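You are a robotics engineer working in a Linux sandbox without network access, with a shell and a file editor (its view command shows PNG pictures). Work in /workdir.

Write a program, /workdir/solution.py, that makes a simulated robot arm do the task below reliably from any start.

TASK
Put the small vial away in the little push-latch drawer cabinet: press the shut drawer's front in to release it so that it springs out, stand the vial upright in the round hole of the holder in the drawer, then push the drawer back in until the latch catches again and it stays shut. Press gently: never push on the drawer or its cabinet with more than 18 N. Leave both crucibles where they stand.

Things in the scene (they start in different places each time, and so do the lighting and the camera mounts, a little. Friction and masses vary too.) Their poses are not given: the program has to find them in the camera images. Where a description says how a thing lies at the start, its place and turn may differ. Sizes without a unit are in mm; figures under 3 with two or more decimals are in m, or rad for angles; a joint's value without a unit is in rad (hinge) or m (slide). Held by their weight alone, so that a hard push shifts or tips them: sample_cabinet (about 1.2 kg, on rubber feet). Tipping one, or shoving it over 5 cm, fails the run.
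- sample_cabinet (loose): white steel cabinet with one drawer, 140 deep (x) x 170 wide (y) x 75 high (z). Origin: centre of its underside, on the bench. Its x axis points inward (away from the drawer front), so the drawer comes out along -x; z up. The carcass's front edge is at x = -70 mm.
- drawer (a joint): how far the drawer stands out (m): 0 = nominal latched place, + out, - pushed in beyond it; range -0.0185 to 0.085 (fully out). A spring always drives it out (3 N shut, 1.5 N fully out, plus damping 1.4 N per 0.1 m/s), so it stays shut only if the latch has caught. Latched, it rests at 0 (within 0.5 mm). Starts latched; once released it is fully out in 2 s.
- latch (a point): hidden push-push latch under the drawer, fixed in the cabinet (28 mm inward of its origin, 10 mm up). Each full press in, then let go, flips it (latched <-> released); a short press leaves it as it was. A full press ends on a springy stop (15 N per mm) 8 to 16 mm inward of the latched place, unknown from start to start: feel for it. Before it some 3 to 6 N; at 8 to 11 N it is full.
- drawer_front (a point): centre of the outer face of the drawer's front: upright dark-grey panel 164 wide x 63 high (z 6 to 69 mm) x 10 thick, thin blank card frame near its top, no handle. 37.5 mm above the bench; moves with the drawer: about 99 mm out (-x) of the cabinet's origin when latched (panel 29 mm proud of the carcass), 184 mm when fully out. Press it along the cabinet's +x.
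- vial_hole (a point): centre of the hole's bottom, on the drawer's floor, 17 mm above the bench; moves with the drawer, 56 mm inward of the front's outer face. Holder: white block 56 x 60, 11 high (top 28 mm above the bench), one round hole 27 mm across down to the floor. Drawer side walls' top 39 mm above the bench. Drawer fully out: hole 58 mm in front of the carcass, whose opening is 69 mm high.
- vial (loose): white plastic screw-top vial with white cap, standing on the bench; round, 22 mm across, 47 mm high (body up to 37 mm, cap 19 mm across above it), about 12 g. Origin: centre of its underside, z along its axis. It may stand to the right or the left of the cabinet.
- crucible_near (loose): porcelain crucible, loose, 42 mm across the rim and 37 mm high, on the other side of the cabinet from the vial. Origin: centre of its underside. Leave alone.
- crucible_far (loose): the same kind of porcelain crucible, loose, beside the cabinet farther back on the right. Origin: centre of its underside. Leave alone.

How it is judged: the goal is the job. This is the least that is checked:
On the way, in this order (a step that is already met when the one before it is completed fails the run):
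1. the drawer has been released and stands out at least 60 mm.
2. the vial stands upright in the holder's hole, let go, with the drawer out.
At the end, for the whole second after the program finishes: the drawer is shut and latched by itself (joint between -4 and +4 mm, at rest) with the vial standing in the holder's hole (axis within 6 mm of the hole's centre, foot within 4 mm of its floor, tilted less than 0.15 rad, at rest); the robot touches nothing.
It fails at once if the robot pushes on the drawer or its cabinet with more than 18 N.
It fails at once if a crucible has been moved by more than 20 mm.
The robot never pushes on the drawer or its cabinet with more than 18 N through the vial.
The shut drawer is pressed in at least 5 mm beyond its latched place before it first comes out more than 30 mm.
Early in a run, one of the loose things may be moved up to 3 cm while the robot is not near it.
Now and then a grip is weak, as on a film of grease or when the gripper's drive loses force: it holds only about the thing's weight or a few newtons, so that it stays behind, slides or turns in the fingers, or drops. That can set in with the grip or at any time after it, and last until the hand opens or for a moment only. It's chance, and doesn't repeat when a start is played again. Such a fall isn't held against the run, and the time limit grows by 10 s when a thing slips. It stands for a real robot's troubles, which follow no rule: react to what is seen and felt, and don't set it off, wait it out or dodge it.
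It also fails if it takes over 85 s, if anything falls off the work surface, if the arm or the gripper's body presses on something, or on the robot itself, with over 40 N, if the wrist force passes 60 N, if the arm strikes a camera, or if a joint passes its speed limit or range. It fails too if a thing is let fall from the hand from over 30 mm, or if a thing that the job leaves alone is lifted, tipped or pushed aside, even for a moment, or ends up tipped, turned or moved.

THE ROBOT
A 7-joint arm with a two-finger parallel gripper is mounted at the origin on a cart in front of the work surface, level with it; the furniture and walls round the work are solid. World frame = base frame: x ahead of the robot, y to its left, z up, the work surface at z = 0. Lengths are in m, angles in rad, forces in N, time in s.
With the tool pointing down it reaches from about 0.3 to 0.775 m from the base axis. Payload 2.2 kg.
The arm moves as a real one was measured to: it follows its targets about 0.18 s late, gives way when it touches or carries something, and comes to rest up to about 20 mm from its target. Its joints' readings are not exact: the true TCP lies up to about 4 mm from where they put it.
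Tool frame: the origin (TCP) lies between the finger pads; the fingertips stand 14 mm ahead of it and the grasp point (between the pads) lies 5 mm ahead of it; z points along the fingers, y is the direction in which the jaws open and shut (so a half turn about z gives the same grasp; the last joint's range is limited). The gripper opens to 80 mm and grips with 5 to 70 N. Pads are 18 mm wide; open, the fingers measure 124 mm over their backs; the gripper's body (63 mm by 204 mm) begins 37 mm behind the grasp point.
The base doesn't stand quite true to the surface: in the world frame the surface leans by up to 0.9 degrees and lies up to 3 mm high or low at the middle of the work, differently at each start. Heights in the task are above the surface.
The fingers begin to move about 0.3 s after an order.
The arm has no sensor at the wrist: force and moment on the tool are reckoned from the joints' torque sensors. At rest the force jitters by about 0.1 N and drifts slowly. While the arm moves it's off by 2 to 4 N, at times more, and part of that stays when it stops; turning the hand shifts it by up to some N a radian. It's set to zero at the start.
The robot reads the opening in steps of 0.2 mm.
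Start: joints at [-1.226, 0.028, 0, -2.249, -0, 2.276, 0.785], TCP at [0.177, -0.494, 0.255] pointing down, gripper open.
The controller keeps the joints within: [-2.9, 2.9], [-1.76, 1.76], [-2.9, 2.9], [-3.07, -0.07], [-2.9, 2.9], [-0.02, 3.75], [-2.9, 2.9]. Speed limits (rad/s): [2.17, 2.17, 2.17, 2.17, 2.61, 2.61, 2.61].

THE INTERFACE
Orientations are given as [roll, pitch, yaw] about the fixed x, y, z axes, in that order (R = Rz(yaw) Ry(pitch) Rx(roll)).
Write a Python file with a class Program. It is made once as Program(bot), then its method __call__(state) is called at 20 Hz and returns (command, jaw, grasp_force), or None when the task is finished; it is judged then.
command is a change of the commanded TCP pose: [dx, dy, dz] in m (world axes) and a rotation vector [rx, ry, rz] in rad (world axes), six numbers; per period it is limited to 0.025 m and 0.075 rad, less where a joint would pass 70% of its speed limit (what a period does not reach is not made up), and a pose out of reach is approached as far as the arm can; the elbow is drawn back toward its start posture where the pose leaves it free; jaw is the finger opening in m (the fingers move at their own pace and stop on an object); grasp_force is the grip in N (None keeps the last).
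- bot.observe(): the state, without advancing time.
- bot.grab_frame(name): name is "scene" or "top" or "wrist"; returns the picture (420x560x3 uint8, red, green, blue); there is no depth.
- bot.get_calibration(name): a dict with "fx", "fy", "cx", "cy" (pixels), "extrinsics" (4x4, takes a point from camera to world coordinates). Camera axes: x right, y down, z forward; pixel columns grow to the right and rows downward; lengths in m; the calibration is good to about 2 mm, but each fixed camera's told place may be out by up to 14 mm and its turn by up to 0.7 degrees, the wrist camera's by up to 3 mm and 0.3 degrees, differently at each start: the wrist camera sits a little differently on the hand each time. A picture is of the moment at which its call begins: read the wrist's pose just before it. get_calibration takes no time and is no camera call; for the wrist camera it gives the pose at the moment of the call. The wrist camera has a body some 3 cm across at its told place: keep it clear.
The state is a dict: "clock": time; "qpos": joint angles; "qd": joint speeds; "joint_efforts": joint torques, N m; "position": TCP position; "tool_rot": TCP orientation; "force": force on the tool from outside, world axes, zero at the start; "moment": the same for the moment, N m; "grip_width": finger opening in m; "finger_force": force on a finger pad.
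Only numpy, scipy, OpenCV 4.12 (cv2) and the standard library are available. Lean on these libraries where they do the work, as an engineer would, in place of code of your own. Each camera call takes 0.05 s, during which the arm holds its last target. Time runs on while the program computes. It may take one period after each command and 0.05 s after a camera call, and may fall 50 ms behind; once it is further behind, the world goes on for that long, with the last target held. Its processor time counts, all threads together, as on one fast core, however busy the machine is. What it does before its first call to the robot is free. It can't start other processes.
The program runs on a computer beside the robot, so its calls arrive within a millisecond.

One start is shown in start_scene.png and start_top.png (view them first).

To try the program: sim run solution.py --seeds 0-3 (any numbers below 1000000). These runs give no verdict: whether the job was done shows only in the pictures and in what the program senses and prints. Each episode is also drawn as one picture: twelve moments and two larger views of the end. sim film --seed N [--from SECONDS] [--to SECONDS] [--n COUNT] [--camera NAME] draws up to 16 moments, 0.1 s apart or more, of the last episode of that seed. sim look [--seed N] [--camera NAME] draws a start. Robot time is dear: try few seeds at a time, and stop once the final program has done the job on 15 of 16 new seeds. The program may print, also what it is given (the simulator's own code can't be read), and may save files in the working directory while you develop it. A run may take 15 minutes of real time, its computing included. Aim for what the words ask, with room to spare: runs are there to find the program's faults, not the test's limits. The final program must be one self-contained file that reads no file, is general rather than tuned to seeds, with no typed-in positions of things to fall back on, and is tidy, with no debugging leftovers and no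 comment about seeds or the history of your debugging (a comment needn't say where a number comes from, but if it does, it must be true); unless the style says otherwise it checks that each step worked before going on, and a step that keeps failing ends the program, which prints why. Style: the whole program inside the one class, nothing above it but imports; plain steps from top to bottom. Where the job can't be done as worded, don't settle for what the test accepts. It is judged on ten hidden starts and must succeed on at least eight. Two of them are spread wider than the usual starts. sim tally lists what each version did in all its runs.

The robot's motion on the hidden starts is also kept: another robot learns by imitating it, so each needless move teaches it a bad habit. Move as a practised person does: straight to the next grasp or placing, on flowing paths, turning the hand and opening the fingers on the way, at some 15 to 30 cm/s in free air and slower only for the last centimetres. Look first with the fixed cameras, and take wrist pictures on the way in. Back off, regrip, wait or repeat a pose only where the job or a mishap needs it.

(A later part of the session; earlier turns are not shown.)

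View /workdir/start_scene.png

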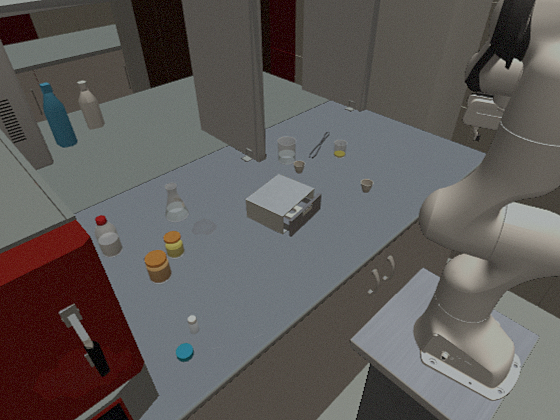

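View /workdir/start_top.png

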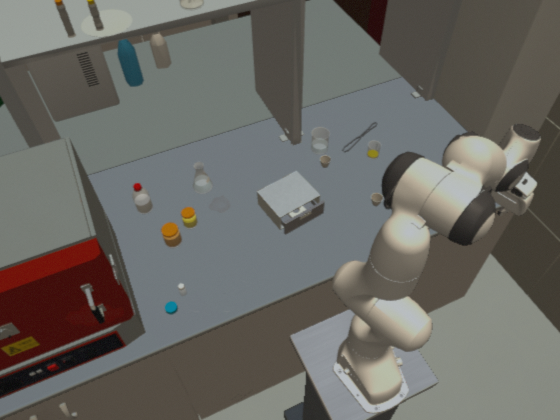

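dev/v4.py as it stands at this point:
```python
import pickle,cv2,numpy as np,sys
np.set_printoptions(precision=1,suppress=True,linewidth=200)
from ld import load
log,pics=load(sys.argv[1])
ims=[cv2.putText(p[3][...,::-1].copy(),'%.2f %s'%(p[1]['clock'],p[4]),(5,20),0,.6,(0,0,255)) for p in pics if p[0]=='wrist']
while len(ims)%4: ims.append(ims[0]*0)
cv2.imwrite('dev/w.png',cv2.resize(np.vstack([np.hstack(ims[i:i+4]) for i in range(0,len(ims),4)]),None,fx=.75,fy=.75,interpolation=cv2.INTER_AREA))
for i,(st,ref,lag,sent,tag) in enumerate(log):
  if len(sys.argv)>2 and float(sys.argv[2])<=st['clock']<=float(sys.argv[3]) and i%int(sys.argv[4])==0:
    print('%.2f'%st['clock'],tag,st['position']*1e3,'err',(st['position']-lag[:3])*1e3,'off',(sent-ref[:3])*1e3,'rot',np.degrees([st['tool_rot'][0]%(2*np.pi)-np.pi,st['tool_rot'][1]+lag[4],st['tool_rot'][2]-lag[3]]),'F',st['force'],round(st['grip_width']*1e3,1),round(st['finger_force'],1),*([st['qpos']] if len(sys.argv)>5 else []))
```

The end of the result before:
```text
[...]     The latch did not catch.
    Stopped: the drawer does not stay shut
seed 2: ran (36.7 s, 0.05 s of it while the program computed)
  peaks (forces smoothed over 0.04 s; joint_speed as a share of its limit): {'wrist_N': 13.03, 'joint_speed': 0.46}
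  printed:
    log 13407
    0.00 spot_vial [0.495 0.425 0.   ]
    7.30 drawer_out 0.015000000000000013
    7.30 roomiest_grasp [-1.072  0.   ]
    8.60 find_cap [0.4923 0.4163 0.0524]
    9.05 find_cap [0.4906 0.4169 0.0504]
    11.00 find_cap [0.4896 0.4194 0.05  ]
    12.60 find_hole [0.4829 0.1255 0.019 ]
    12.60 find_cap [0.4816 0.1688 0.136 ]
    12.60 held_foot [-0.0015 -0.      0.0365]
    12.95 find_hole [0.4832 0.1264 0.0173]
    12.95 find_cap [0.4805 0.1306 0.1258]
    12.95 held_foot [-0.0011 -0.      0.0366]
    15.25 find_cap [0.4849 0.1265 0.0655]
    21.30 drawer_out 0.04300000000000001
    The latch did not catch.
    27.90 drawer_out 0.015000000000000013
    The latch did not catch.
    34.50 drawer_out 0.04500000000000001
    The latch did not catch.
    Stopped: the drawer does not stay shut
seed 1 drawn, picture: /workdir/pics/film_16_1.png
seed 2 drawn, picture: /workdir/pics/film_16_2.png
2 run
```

```bash
cd /workdir; python3 dev/v4.py 13407 9 22 2 | cut -c1-170
```

View /workdir/dev/w.png

```text
9.05 pick/move [491.3 428.3 113.2] err [-2.2 -0.3 -5.5] off [ 4.5  1.3 -6. ] rot [0.1 0.  0.3] F [ 0.6 -0.2  1.3] 47.9 0.0
9.20 pick/move [492.2 421.4  88.6] err [ 0.  -1.  -8.8] off [ 4.4  1.6 -2.8] rot [-0.1 -0.1 -0.6] F [-0.5 -2.  -0.6] 47.9 0.0
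9.30 pick/move [492.4 418.5  77.4] err [ 0.8 -1.8 -9.6] off [4.6 2.6 0.6] rot [-0.4 -0.2 -0.9] F [ 0.2 -1.9 -0.3] 47.9 0.0
9.40 pick/move [492.1 417.8  70. ] err [ 1.  -2.  -7.3] off [5.2 3.8 3.3] rot [-0.3 -0.1 -0.8] F [-0.2 -1.2  0.6] 47.9 0.0
9.50 pick/move [491.8 418.2  63.7] err [ 1.1 -1.2 -2.1] off [5.5 4.5 9.3] rot [-0.2 -0.  -0.7] F [-0.3 -2.   1.6] 47.9 0.0
9.60 pick/move [491.2 418.7  57. ] err [ 0.9 -0.4  2.4] off [ 5.7  4.7 11. ] rot [ 0.   0.  -0.5] F [-0.9 -1.7  1.4] 47.9 0.0
9.70 pick/move [490.3 418.8  51.9] err [ 0.4 -0.1  5.6] off [ 5.8  4.8 10.9] rot [ 0.   0.  -0.4] F [-0.4 -1.2  1.9] 47.9 0.0
9.80 pick/settle/wait [489.8 418.8  49.2] err [0.1 0.  7.4] off [5.8 4.8 9.5] rot [ 0.  -0.  -0.3] F [-0.5 -1.   1.9] 47.9 0.0
9.90 pick/settle/wait [489.6 418.7  48.4] err [-0.   0.   8.4] off [5.8 4.8 7.1] rot [ 0.  -0.1 -0.1] F [-0.4 -0.9  1.6] 47.9 0.0
10.00 pick/settle/wait [489.7 418.6  48. ] err [ 0.1 -0.1  8.6] off [5.8 4.8 4.8] rot [ 0.1 -0.1 -0. ] F [-0.4 -1.   1.8] 47.9 0.0
10.10 pick/settle/wait [489.8 418.4  47. ] err [ 0.1 -0.3  7.7] off [5.7 4.9 2.8] rot [ 0.1 -0.2  0. ] F [-0.2 -0.9  1.4] 47.9 0.0
10.20 pick/settle/wait [489.6 418.   45.1] err [ 0.  -0.6  5.7] off [5.7 5.1 1.5] rot [ 0.1 -0.2  0.1] F [-0.1 -1.   1.2] 47.9 0.0
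10.30 pick/close_fingers/wait [489.3 417.7  42.7] err [-0.3 -0.9  3.4] off [5.8 5.4 0.8] rot [ 0.1 -0.2  0.1] F [ 0.1 -1.2  0.8] 47.9 0.0
10.40 pick/close_fingers/wait [489.  417.5  40.7] err [-0.6 -1.2  1.3] off [6.  5.8 0.6] rot [ 0.  -0.2  0.1] F [-0.1 -1.2  0.8] 47.9 0.0
10.50 pick/close_fingers/wait [488.8 417.4  39.4] err [-0.8 -1.3 -0. ] off [6.3 6.1 0.8] rot [ 0.  -0.2  0.1] F [-0.2 -1.5  0.3] 47.9 0.0
10.60 pick/close_fingers/wait [489.  417.5  39. ] err [-0.6 -1.1 -0.4] off [6.4 6.4 0.9] rot [ 0.  -0.2  0.2] F [-0.3 -1.7  0.5] 47.9 0.0
10.70 pick/close_fingers/wait [489.4 417.9  39.2] err [-0.2 -0.8 -0.1] off [6.5 6.6 0.9] rot [ 0.1 -0.2  0.2] F [ 0.2 -1.4  0.3] 41.8 0.0
10.80 pick/close_fingers/wait [489.8 418.2  39.6] err [ 0.2 -0.5  0.3] off [6.4 6.7 0.8] rot [ 0.1 -0.2  0.2] F [ 0.  -1.7  0. ] 32.2 0.0
10.90 pick/close_fingers/wait [490.  418.4  39.9] err [ 0.4 -0.3  0.5] off [6.2 6.8 0.7] rot [ 0.2 -0.2  0.1] F [-0.1 -2.1 -0.4] 22.2 0.0
11.00 place/move [490.  418.5  39.9] err [ 0.4 -0.1  0.5] off [4.8 5.6 4.9] rot [ 0.2 -0.2  0.1] F [-0.1 -2.4 -0.2] 21.1 20.0
11.15 place/move [490.1 418.6  39.9] err [ 0.5 -0.  -0.2] off [ 1.   2.7 11.9] rot [ 0.2 -0.1  0.1] F [-0.  -2.3 -0.7] 21.1 20.0
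11.25 place/move [490.5 419.1  41. ] err [ 0.9  0.4 -2.4] off [ 0.4  2.8 15.7] rot [ 0.2 -0.1  0.1] F [-0.3 -2.2 -1.7] 21.1 20.0
11.35 place/move [490.6 419.1  48.7] err [ 1.   0.5 -5. ] off [-1.7  2.1 15.5] rot [-0.2 -0.1  0.1] F [-0.  -2.3 -3.6] 21.1 20.0
11.45 place/move [492.  420.2  67.1] err [ 2.4  1.7 -3.8] off [-5.4  0.  12.6] rot [-0.4 -0.2  0. ] F [-1.5 -2.1 -2.5] 21.1 20.0
11.55 place/move [494.1 421.2  90.6] err [4.6 5.5 1.5] off [-7.5 -1.6  8.6] rot [-0.  -0.2  0.3] F [-0.1 -0.6 -1.3] 21.1 20.0
11.65 place/move [493.7 416.4 109.1] err [ 4.4 10.1  6.2] off [-10.1  -5.7   4.1] rot [ 0.6 -0.2  0.8] F [ 0.9  1.8 -0.8] 21.1 20.0
11.75 place/move [490.7 399.3 117. ] err [ 1.8 11.   6.2] off [-10.2  -8.8   2.1] rot [ 0.7 -0.2  1. ] F [1.6 2.7 1.7] 21.1 20.0
11.85 place/move [489.2 370.3 115.5] err [0.8 6.5 1.5] off [-10.1  -9.8   1.9] rot [ 0.5 -0.3  0.7] F [1.2 2.1 0.3] 21.1 20.0
11.95 place/move [489.6 335.6 110.9] err [ 1.8 -1.4 -4.6] off [-10.5  -8.    3.4] rot [ 0.1 -0.3  0.3] F [0.9 1.1 0.5] 21.1 20.0
12.05 place/move [490.3 301.7 108. ] err [ 3.1 -8.3 -8.7] off [-11.1  -4.4   5.8] rot [-0.3 -0.1 -0.1] F [ 2.   0.  -1.5] 21.1 20.0
12.15 place/move [489.9 272.6 108.7] err [  3.3 -10.5  -9.2] off [-11.7  -0.7   8.1] rot [-0.5  0.1 -0.3] F [ 0.7  2.  -2. ] 21.1 20.0
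12.25 place/move [488.2 248.  112.4] err [ 2.1 -8.1 -6.7] off [-11.8   1.6   9.5] rot [-0.5  0.3 -0.3] F [ 0.9  1.5 -1.5] 21.1 20.0
12.35 place/move [485.8 225.6 117.4] err [ 0.4 -3.5 -3. ] off [-10.5   2.8   9.4] rot [-0.4  0.4 -0.2] F [ 1.9  1.3 -0.4] 21.1 20.0
12.45 place/move [483.7 202.7 121.8] err [-1.1  0.3  0.1] off [-8.3  3.1  8.4] rot [-0.2  0.4 -0. ] F [ 0.4  2.1 -0. ] 21.1 20.0
12.55 place/move [482.4 179.5 124.7] err [-1.9  1.9  1.9] off [-6.2  3.   7.1] rot [-0.1  0.4 -0.1] F [ 0.4  1.2 -0.6] 21.1 20.0
12.70 place/move [482.3 149.6 125.9] err [-1.4  1.1  2. ] off [-3.7  3.2 -2.3] rot [ 0.   0.4 -0.3] F [-0.8 -0.8  0.7] 21.1 20.0
12.80 place/move [482.6 137.7 124.8] err [-0.9  1.   1.6] off [-2.3  2.9 -6. ] rot [ 0.   0.3 -0.6] F [0. 1. 0.] 21.1 20.0
12.90 place/move [482.  131.8 119.9] err [-1.5  1.   1.1] off [-2.1  2.3 -2.5] rot [ 0.2  0.  -0.6] F [-0.6  0.5  1.7] 21.1 20.0
13.05 place/move [479.9 128.7 104.3] err [-4.1  2.1 -0.4] off [-0.2  1.9 -1.8] rot [ 0.3 -0.1 -0.4] F [ 0.6  1.  -0. ] 21.1 20.0
13.15 place/move [478.7 127.5  95.2] err [-5.5  2.  -1.7] off [ 2.4  1.5 -0.5] rot [ 0.2  0.1 -0.3] F [-0.2 -0.   0.9] 21.1 20.0
13.25 place/move [478.1 126.8  89. ] err [-6.2  1.4 -2.4] off [5.2 1.5 0.9] rot [ 0.2  0.2 -0.3] F [-0.7  0.3  1.4] 21.1 20.0
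13.35 place/insert [478.4 126.2  84.3] err [-5.9  0.6 -1. ] off [7.  1.5 4.8] rot [ 0.2  0.1 -0.4] F [-0.5  0.1  1.1] 21.1 20.0
13.45 place/insert [479.6 126.   80.4] err [-4.7  0.1  1.5] off [8.4 1.6 5.6] rot [ 0.3 -0.  -0.5] F [-1.6 -0.5  1.1] 21.1 20.0
13.55 place/insert [481.5 126.   78.3] err [-2.8 -0.   3.8] off [9.1 1.6 5. ] rot [ 0.3  0.  -0.5] F [-2.  -0.   1.1] 21.1 20.0
13.65 place/insert [483.5 126.3  77.4] err [-0.8  0.2  5.2] off [9.6 1.7 1.4] rot [ 0.3 -0.  -0.6] F [-1.   0.5  0.6] 21.1 20.0
13.75 place/insert [484.9 126.5  76.6] err [0.6 0.4 5.7] off [9.7 1.6 0.1] rot [ 0.3 -0.  -0.5] F [-0.9  0.4  0.4] 21.1 20.0
13.85 place/insert [485.5 126.6  74.3] err [1.2 0.5 5.2] off [9.2 1.4 1.7] rot [ 0.3 -0.1 -0.5] F [ 0.2 -0.2  0.6] 21.1 20.0
13.95 place/insert [485.5 126.5  69.9] err [1.2 0.4 3.6] off [8.9 1.3 0.8] rot [ 0.3 -0.1 -0.4] F [0.7 0.4 0.3] 21.1 20.0
14.05 place/insert [485.  126.1  65.8] err [0.7 0.1 1.7] off [ 8.9  1.4 -2.4] rot [ 0.2  0.1 -0.3] F [ 0.5  0.8 -0.7] 21.1 20.0
14.15 place/insert [485.  125.9  63.4] err [ 0.7 -0.1  0.5] off [ 8.7  1.5 -2.1] rot [ 0.2  0.2 -0.3] F [1.  0.9 0.3] 21.1 20.0
14.25 place/insert [485.1 125.9  60.5] err [ 0.7 -0.2 -0.2] off [ 8.4  1.5 -0.7] rot [ 0.2  0.1 -0.2] F [1.3 0.8 0. ] 21.1 20.0
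14.35 place/insert [484.8 125.9  57.3] err [ 0.5 -0.2 -0.4] off [8.3 1.5 0.1] rot [ 0.2  0.1 -0.2] F [ 0.8  1.2 -0.1] 21.1 20.0
14.45 place/wait [484.5 126.   54.9] err [ 0.2 -0.1 -0.5] off [8.3 1.5 0.9] rot [ 0.2  0.1 -0.2] F [0.9 1.2 0.1] 21.1 20.0
14.55 place/wait [484.5 126.2  54. ] err [ 0.2  0.2 -0.2] off [8.2 1.5 0.9] rot [ 0.1  0.2 -0.1] F [0.8 1.1 1.3] 21.1 20.0
14.65 place/wait [484.9 126.5  54.2] err [0.6 0.4 0.6] off [8.  1.3 0.7] rot [ 0.1  0.1 -0.1] F [1.3 1.3 0.2] 21.1 20.0
14.75 place/wait [485.1 126.6  54.3] err [0.8 0.5 0.8] off [7.8 1.2 0.5] rot [ 0.1  0.1 -0.1] F [ 1.3  1.2 -0.3] 21.1 20.0
14.85 place/move [485.1 126.6  54.3] err [0.8 0.5 0.8] off [5.2 0.4 4.5] rot [ 0.1  0.1 -0.1] F [ 1.   1.2 -0.3] 27.2 0.0
14.95 place/move [485.2 126.5  54.3] err [0.8 0.4 0.6] off [-0.4 -1.  11.1] rot [ 0.1  0.1 -0.1] F [ 1.1  1.3 -0.2] 36.8 0.0
15.05 place/move [485.1 126.4  55.1] err [ 0.8  0.4 -1.9] off [-0.7 -1.  12.9] rot [ 0.   0.1 -0. ] F [ 1.   1.8 -1.4] 45.6 0.0
15.15 place/move [484.5 126.2  62. ] err [ 0.2  0.2 -5.3] off [-0.8 -1.  14.8] rot [-0.3  0.5  0. ] F [-0.6  1.3 -3.2] 47.7 0.0
15.25 shut_drawer/move [485.9 126.4  78.3] err [ 1.6  0.3 -5.3] off [-3.4 -1.4 13.5] rot [-0.4  0.7  0.1] F [ 0.8  1.1 -3. ] 47.9 0.0
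15.40 shut_drawer/move [489.5 127.  111. ] err [5.7 0.8 1.6] off [-9.2 -2.1  6.4] rot [-0.3  0.4  0.1] F [2.4 0.9 0.8] 47.9 0.0
15.50 shut_drawer/move [488.9 127.3 127.2] err [7.4 0.6 6.1] off [-11.2  -1.7  -1.1] rot [-0.1 -0.1  0.1] F [1.8 2.3 2.1] 47.9 0.0
15.60 shut_drawer/move [479.4 127.7 132.8] err [ 5.  -0.8  5.2] off [-13.6  -1.7  -6.7] rot [-0.  -0.3  0.4] F [1.9 2.  2.6] 47.9 0.0
15.70 shut_drawer/move [462.9 129.8 127.7] err [ 2.  -2.1 -0.6] off [-13.6  -1.1  -6.1] rot [ 0.2 -0.5  0.9] F [ 2.2 -0.   2.5] 41.8 0.0
15.80 shut_drawer/move [441.1 133.8 114.7] err [-1.9 -2.6 -8.2] off [-10.4   0.2  -2.1] rot [ 0.2 -0.5  1.4] F [ 0.3  1.7 -0. ] 32.2 0.0
15.90 shut_drawer/press/move [418.6 139.3 101.4] err [ -5.3  -1.9 -13.4] off [-3.8  2.  -4.7] rot [ 0.1 -0.2  1.4] F [0.1 2.7 0.6] 22.2 0.0
16.00 shut_drawer/press/move [401.1 145.1  92.7] err [ -6.4  -0.3 -13.8] off [ 4.4  3.9 -3.3] rot [-0.1  0.2  1.2] F [-0.5  0.9  2.4] 12.3 0.0
16.10 shut_drawer/press/move [392.4 149.1  87.9] err [-4.8  1.1 -8.4] off [ 8.   4.1 -0.1] rot [0.  0.2 0.9] F [-1.1  1.6  2.3] 3.0 0.0
16.20 shut_drawer/press/move [392.7 150.6  82.8] err [-1.5  1.9  0.3] off [8.9 3.2 4.3] rot [ 0.4 -0.3  0.5] F [0.6 1.1 3.3] 0.5 0.0
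16.30 shut_drawer/press/move [393.9 150.1  73.8] err [-1.   1.6  6.5] off [10.4  2.9  8.2] rot [ 0.7 -0.6  0.3] F [0.7 0.9 1.8] 0.5 0.0
16.40 shut_drawer/press/move [395.7 148.4  63.7] err [-1.8  0.6  8.4] off [11.   2.8  5.8] rot [ 0.5 -0.4  0.2] F [-0.1  0.9 -0.2] 0.5 0.0
16.50 shut_drawer/press/move [401.2 146.8  57.9] err [-1.   0.3  8.4] off [11.3  2.7  3.5] rot [ 0.1 -0.1  0.1] F [ 0.6  1.5 -0. ] 0.5 0.0
16.60 shut_drawer/press/move [409.3 145.9  55.2] err [0.8 1.1 7.8] off [14.6  2.8  2.6] rot [ 0.1 -0.1  0.1] F [-1.3  2.   0.4] 0.5 0.0
16.70 shut_drawer/press/move [417.1 144.7  53.2] err [1.7 1.9 7. ] off [14.1  2.1  0.8] rot [-0.  -0.1  0.1] F [-1.   1.2 -0.3] 0.5 0.0
16.80 shut_drawer/press/move [426.3 142.7  52. ] err [2.4 2.3 6.6] off [13.4  1.4 -0.9] rot [ 0.2 -0.2 -0. ] F [-4.7  2.   2.1] 0.5 1.8
16.90 shut_drawer/press/move [436.5 140.2  51.8] err [1.8 2.7 6.7] off [12.9  0.5 -2.7] rot [ 0.4 -0.3 -0. ] F [-5.1  2.6  3. ] 0.5 1.9
17.00 shut_drawer/press/move [446.6 137.3  51.1] err [0.4 3.1 6. ] off [12.9 -0.4 -4.3] rot [ 0.5 -0.1 -0. ] F [-4.4  3.   1.3] 0.5 1.9
17.10 shut_drawer/press/move [456.9 133.9  49.8] err [-0.8  3.   4.7] off [12.5 -1.4 -5.4] rot [ 0.4  0.  -0. ] F [-5.   4.1  2.4] 0.5 2.1
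17.20 shut_drawer/press [467.7 130.5  48.3] err [-1.5  2.7  3.3] off [ 7.  -3.  -5.6] rot [ 0.3  0.1 -0. ] F [-5.8  4.2  1.9] 0.5 2.2
17.30 shut_drawer/press [477.5 126.9  46.6] err [-2.1  2.1  1.6] off [ 7.4 -3.6 -6.1] rot [0.1 0.3 0. ] F [-3.8  4.   2.1] 0.5 2.0
17.40 shut_drawer/press [482.1 123.7  44.1] err [-3.8  0.6 -0.8] off [ 8.  -3.8 -5.9] rot [-0.2  0.6  0. ] F [-4.2  4.1  1.9] 0.5 1.7
17.50 shut_drawer/press [484.2 121.8  42.4] err [-4.2 -0.6 -2.5] off [ 8.7 -3.6 -5.3] rot [-0.4  0.8  0. ] F [-3.6  3.7  1.1] 0.5 1.7
17.60 shut_drawer/press [486.  121.1  42.1] err [-3.7 -0.9 -2.8] off [ 9.1 -3.5 -4.8] rot [-0.5  0.7  0.1] F [-3.9  3.2  1. ] 0.5 1.7
17.70 shut_drawer/press [487.5 120.8  42.1] err [-3.6 -0.8 -2.8] off [ 9.5 -3.5 -4.4] rot [-0.5  0.6  0.1] F [-3.9  2.9  0.3] 0.5 1.7
17.80 shut_drawer/press [488.8 120.5  42.1] err [-3.7 -0.7 -2.8] off [ 9.9 -3.4 -4. ] rot [-0.5  0.5  0. ] F [-4.6  2.6  0.4] 0.5 1.7
17.90 shut_drawer/press [490.1 120.2  42.1] err [-3.8 -0.6 -2.8] off [10.7 -3.3 -3.4] rot [-0.5  0.4 -0. ] F [-4.8  2.3  0.2] 0.5 1.7
18.00 shut_drawer/press [491.4 119.9  42.1] err [-3.8 -0.5 -2.8] off [11.6 -3.1 -2.7] rot [-0.5  0.4 -0.1] F [-4.7  1.9  0.1] 0.5 1.7
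18.10 shut_drawer/press [492.9 119.6  42.2] err [-3.6 -0.4 -2.7] off [12.6 -2.8 -1.9] rot [-0.5  0.3 -0.1] F [-4.9  1.5  0.2] 0.5 1.8
18.20 shut_drawer/press [494.6 119.2  42.2] err [-3.3 -0.5 -2.7] off [13.4 -2.6 -1.2] rot [-0.4  0.2 -0.2] F [-4.6  2.3  0.4] 0.5 1.8
18.30 shut_drawer/press [496.5 118.7  42.2] err [-2.7 -0.6 -2.7] off [14.  -2.3 -0.5] rot [-0.4  0.1 -0.3] F [-4.6  2.8  0.2] 0.5 1.8
18.40 shut_drawer/press [498.7 118.2  42.2] err [-1.9 -0.8 -2.7] off [14.1 -2.3 -0.6] rot [-0.3 -0.1 -0.4] F [-4.9  3.2  0. ] 0.5 1.8
18.50 shut_drawer/press [500.7 117.7  42.2] err [-1.2 -0.9 -2.7] off [14.1 -2.3 -0.6] rot [-0.3 -0.2 -0.5] F [-5.1  3.5 -0. ] 0.5 1.8
18.60 shut_drawer/press [502.5 117.2  42.2] err [-0.7 -1.1 -2.7] off [14.1 -2.3 -0.6] rot [-0.3 -0.3 -0.5] F [-5.2  3.4 -0.3] 0.5 1.9
18.70 shut_drawer/press [504.2 116.8  42.1] err [-0.5 -1.2 -2.7] off [14.1 -2.3 -0.5] rot [-0.2 -0.4 -0.5] F [-5.   2.8  0.3] 0.5 1.9
18.80 shut_drawer/press [505.7 116.4  42.1] err [-0.4 -1.4 -2.6] off [14.1 -2.3 -0.6] rot [-0.2 -0.4 -0.5] F [-5.1  3.3  0.1] 0.5 1.9
18.90 shut_drawer/press [507.1 116.1  42.1] err [-0.3 -1.5 -2.5] off [14.1 -2.3 -0.6] rot [-0.2 -0.5 -0.4] F [-5.2  3.6  0.1] 0.5 1.9
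19.00 shut_drawer/press [508.5 115.7  42.1] err [-0.3 -1.6 -2.5] off [14.1 -2.3 -0.5] rot [-0.2 -0.6 -0.4] F [-5.8  3.9  0.5] 0.5 2.2
19.10 shut_drawer/press [509.5 115.5  42.1] err [-0.7 -1.6 -2.4] off [14.1 -2.3 -0.6] rot [-0.2 -0.6 -0.4] F [-6.4  3.8  0.3] 0.5 2.2
19.20 shut_drawer/press [510.4 115.2  42.1] err [-1.2 -1.7 -2.4] off [14.1 -2.3 -0.6] rot [-0.3 -0.5 -0.4] F [-6.4  3.9  0.1] 0.5 2.3
19.30 shut_drawer/press [511.4 115.   42.1] err [-1.6 -1.7 -2.4] off [14.1 -2.3 -0.5] rot [-0.3 -0.5 -0.3] F [-6.3  3.9  0.5] 0.5 2.3
19.40 shut_drawer/press [512.6 114.7  42.1] err [-1.8 -1.8 -2.4] off [14.1 -2.3 -0.5] rot [-0.3 -0.5 -0.3] F [-6.2  3.4  0.4] 0.5 2.4
19.50 shut_drawer/press [513.8 114.4  42.1] err [-2.  -1.9 -2.4] off [14.1 -2.3 -0.6] rot [-0.4 -0.5 -0.3] F [-5.9  3.7  0.1] 0.5 2.4
19.60 shut_drawer/press [514.6 114.2  42.1] err [-2.6 -1.9 -2.4] off [14.  -2.3 -0.3] rot [-0.4 -0.4 -0.3] F [-8.3  3.7  1.7] 0.5 3.3
19.70 shut_drawer/press [514.8 114.1  42.1] err [-3.8 -1.7 -2.4] off [13.8 -2.4 -0.3] rot [-0.5 -0.3 -0.2] F [-8.8  3.6  1.6] 0.5 3.5
19.80 shut_drawer/press [514.9 114.1  42.2] err [-5.  -1.5 -2.4] off [13.8 -2.4 -0.3] rot [-0.5 -0.2 -0.2] F [-9.   3.8  1.4] 0.5 3.7
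19.90 shut_drawer/press [515.  114.   42.2] err [-6.  -1.3 -2.6] off [13.7 -2.4 -0.3] rot [-0.6 -0.1 -0.2] F [-9.2  3.9  1. ] 0.5 3.8
20.00 shut_drawer/press [515.1 114.   42.2] err [-6.9 -1.1 -2.8] off [13.7 -2.4 -0.4] rot [-0.6 -0.1 -0.1] F [-9.5  4.1  0.8] 0.5 4.0
20.10 shut_drawer/press [515.2 114.   42.3] err [-7.7 -0.9 -3. ] off [13.7 -2.4 -0.4] rot [-0.6  0.  -0.1] F [-10.1   4.    0.8] 0.5 4.2
20.20 shut_drawer/press [515.3 113.9  42.3] err [-8.4 -0.8 -3.1] off [13.7 -2.4 -0.4] rot [-0.7  0.1 -0.1] F [-10.6   4.    0.9] 0.5 4.3
20.30 shut_drawer/press [515.4 113.9  42.3] err [-9.1 -0.7 -3.1] off [13.7 -2.4 -0.4] rot [-0.7  0.1 -0.1] F [-10.9   4.1   0.8] 0.5 4.5
20.40 shut_drawer/press [515.5 113.9  42.3] err [-9.8 -0.5 -3.2] off [13.7 -2.4 -0.4] rot [-0.7  0.2 -0. ] F [-11.2   4.2   0.9] 0.5 4.7
20.50 shut_drawer/let_go/move [515.6 113.8  42.3] err [-10.5  -0.3  -3.3] off [10.6 -3.1  0.6] rot [-0.8  0.2 -0. ] F [-11.5   4.2   1. ] 0.5 4.9
20.60 shut_drawer/let_go/move [515.6 113.8  42.3] err [-11.   -0.2  -3.4] off [ 5.5 -4.3  2.2] rot [-0.8  0.3  0. ] F [-11.4   4.1   0.9] 0.5 4.8
20.70 shut_drawer/let_go/move [515.3 113.8  42.2] err [-9.  -0.6 -4. ] off [ 5.5 -4.3  2.2] rot [-0.8  0.3  0. ] F [-8.2  3.9  2.4] 0.5 3.4
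20.80 shut_drawer/let_go/move [514.2 114.1  42.1] err [-1.7 -2.3 -4.9] off [ 5.5 -4.3  2.2] rot [-0.7  0.2  0.1] F [-2.7  3.1 -0.2] 0.5 1.3
20.90 shut_drawer/let_go/move [509.6 115.3  42. ] err [ 6.4 -4.  -6.4] off [ 2.  -3.5 10.9] rot [-0.4 -0.1  0.3] F [-0.6  1.5  0.6] 0.5 0.8
21.00 shut_drawer/let_go/move [500.2 117.4  42.8] err [10.1 -5.  -7.9] off [ 1.8 -0.9 19.9] rot [-0.4 -0.   0.6] F [ 1.2  2.3 -1.7] 0.5 0.0
21.10 shut_drawer/let_go/move [491.2 121.   50.7] err [11.6 -3.9 -7.3] off [-1.5  0.1 21.7] rot [-0.3 -0.1  0.5] F [ 0.9  2.9 -3.8] 0.5 0.0
21.20 shut_drawer/let_go/move [485.7 126.   69.2] err [12.  -0.4 -3.4] off [-4.8 -0.5 21.7] rot [-0.4 -0.1  0.6] F [-1.7  1.  -2.4] 0.5 0.0
21.30 shut_drawer/move [482.4 129.1  94.8] err [11.8  1.8  3.4] off [-9.3 -1.7 14. ] rot [-0.5 -0.1  0.7] F [ 0.7  1.9 -3. ] 0.5 0.0
21.45 shut_drawer/move [476.1 128.6 130.8] err [ 9.1  0.3 12.3] off [-14.7  -2.1   1.5] rot [-0.2 -0.4  0.3] F [ 1.   1.8 -0.1] 0.5 0.0
21.55 shut_drawer/move [468.3 127.1 141.7] err [ 4.4 -2.1 12.6] off [-16.2  -0.9  -9.1] rot [-0.  -0.6  0. ] F [2.1 1.  1.2] 0.5 0.0
21.65 shut_drawer/move [454.6 126.9 138.5] err [-3.  -4.1  5.7] off [-12.8   1.1  -9. ] rot [-0.  -0.2 -0.3] F [ 2.  -0.3  2.3] 0.5 0.0
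21.75 shut_drawer/move [438.2 129.5 126.9] err [-9.2 -4.3 -3.5] off [-9.5  2.1 -7. ] rot [-0.1  0.3 -0.5] F [0.2 0.6 1.1] 0.5 0.0
21.85 shut_drawer/move [424.1 134.3 116.2] err [-11.1  -2.9  -7.6] off [-5.6  2.7 -4.2] rot [ 0.   0.2 -0.6] F [ 0.6 -1.2 -0.8] 0.5 0.0
21.95 shut_drawer/move [412.9 139.2 108.3] err [-9.9 -1.4 -8. ] off [0.6 3.6 0.4] rot [ 0.1  0.1 -0.7] F [ 2.1 -1.8 -0.2] 0.5 0.0
```

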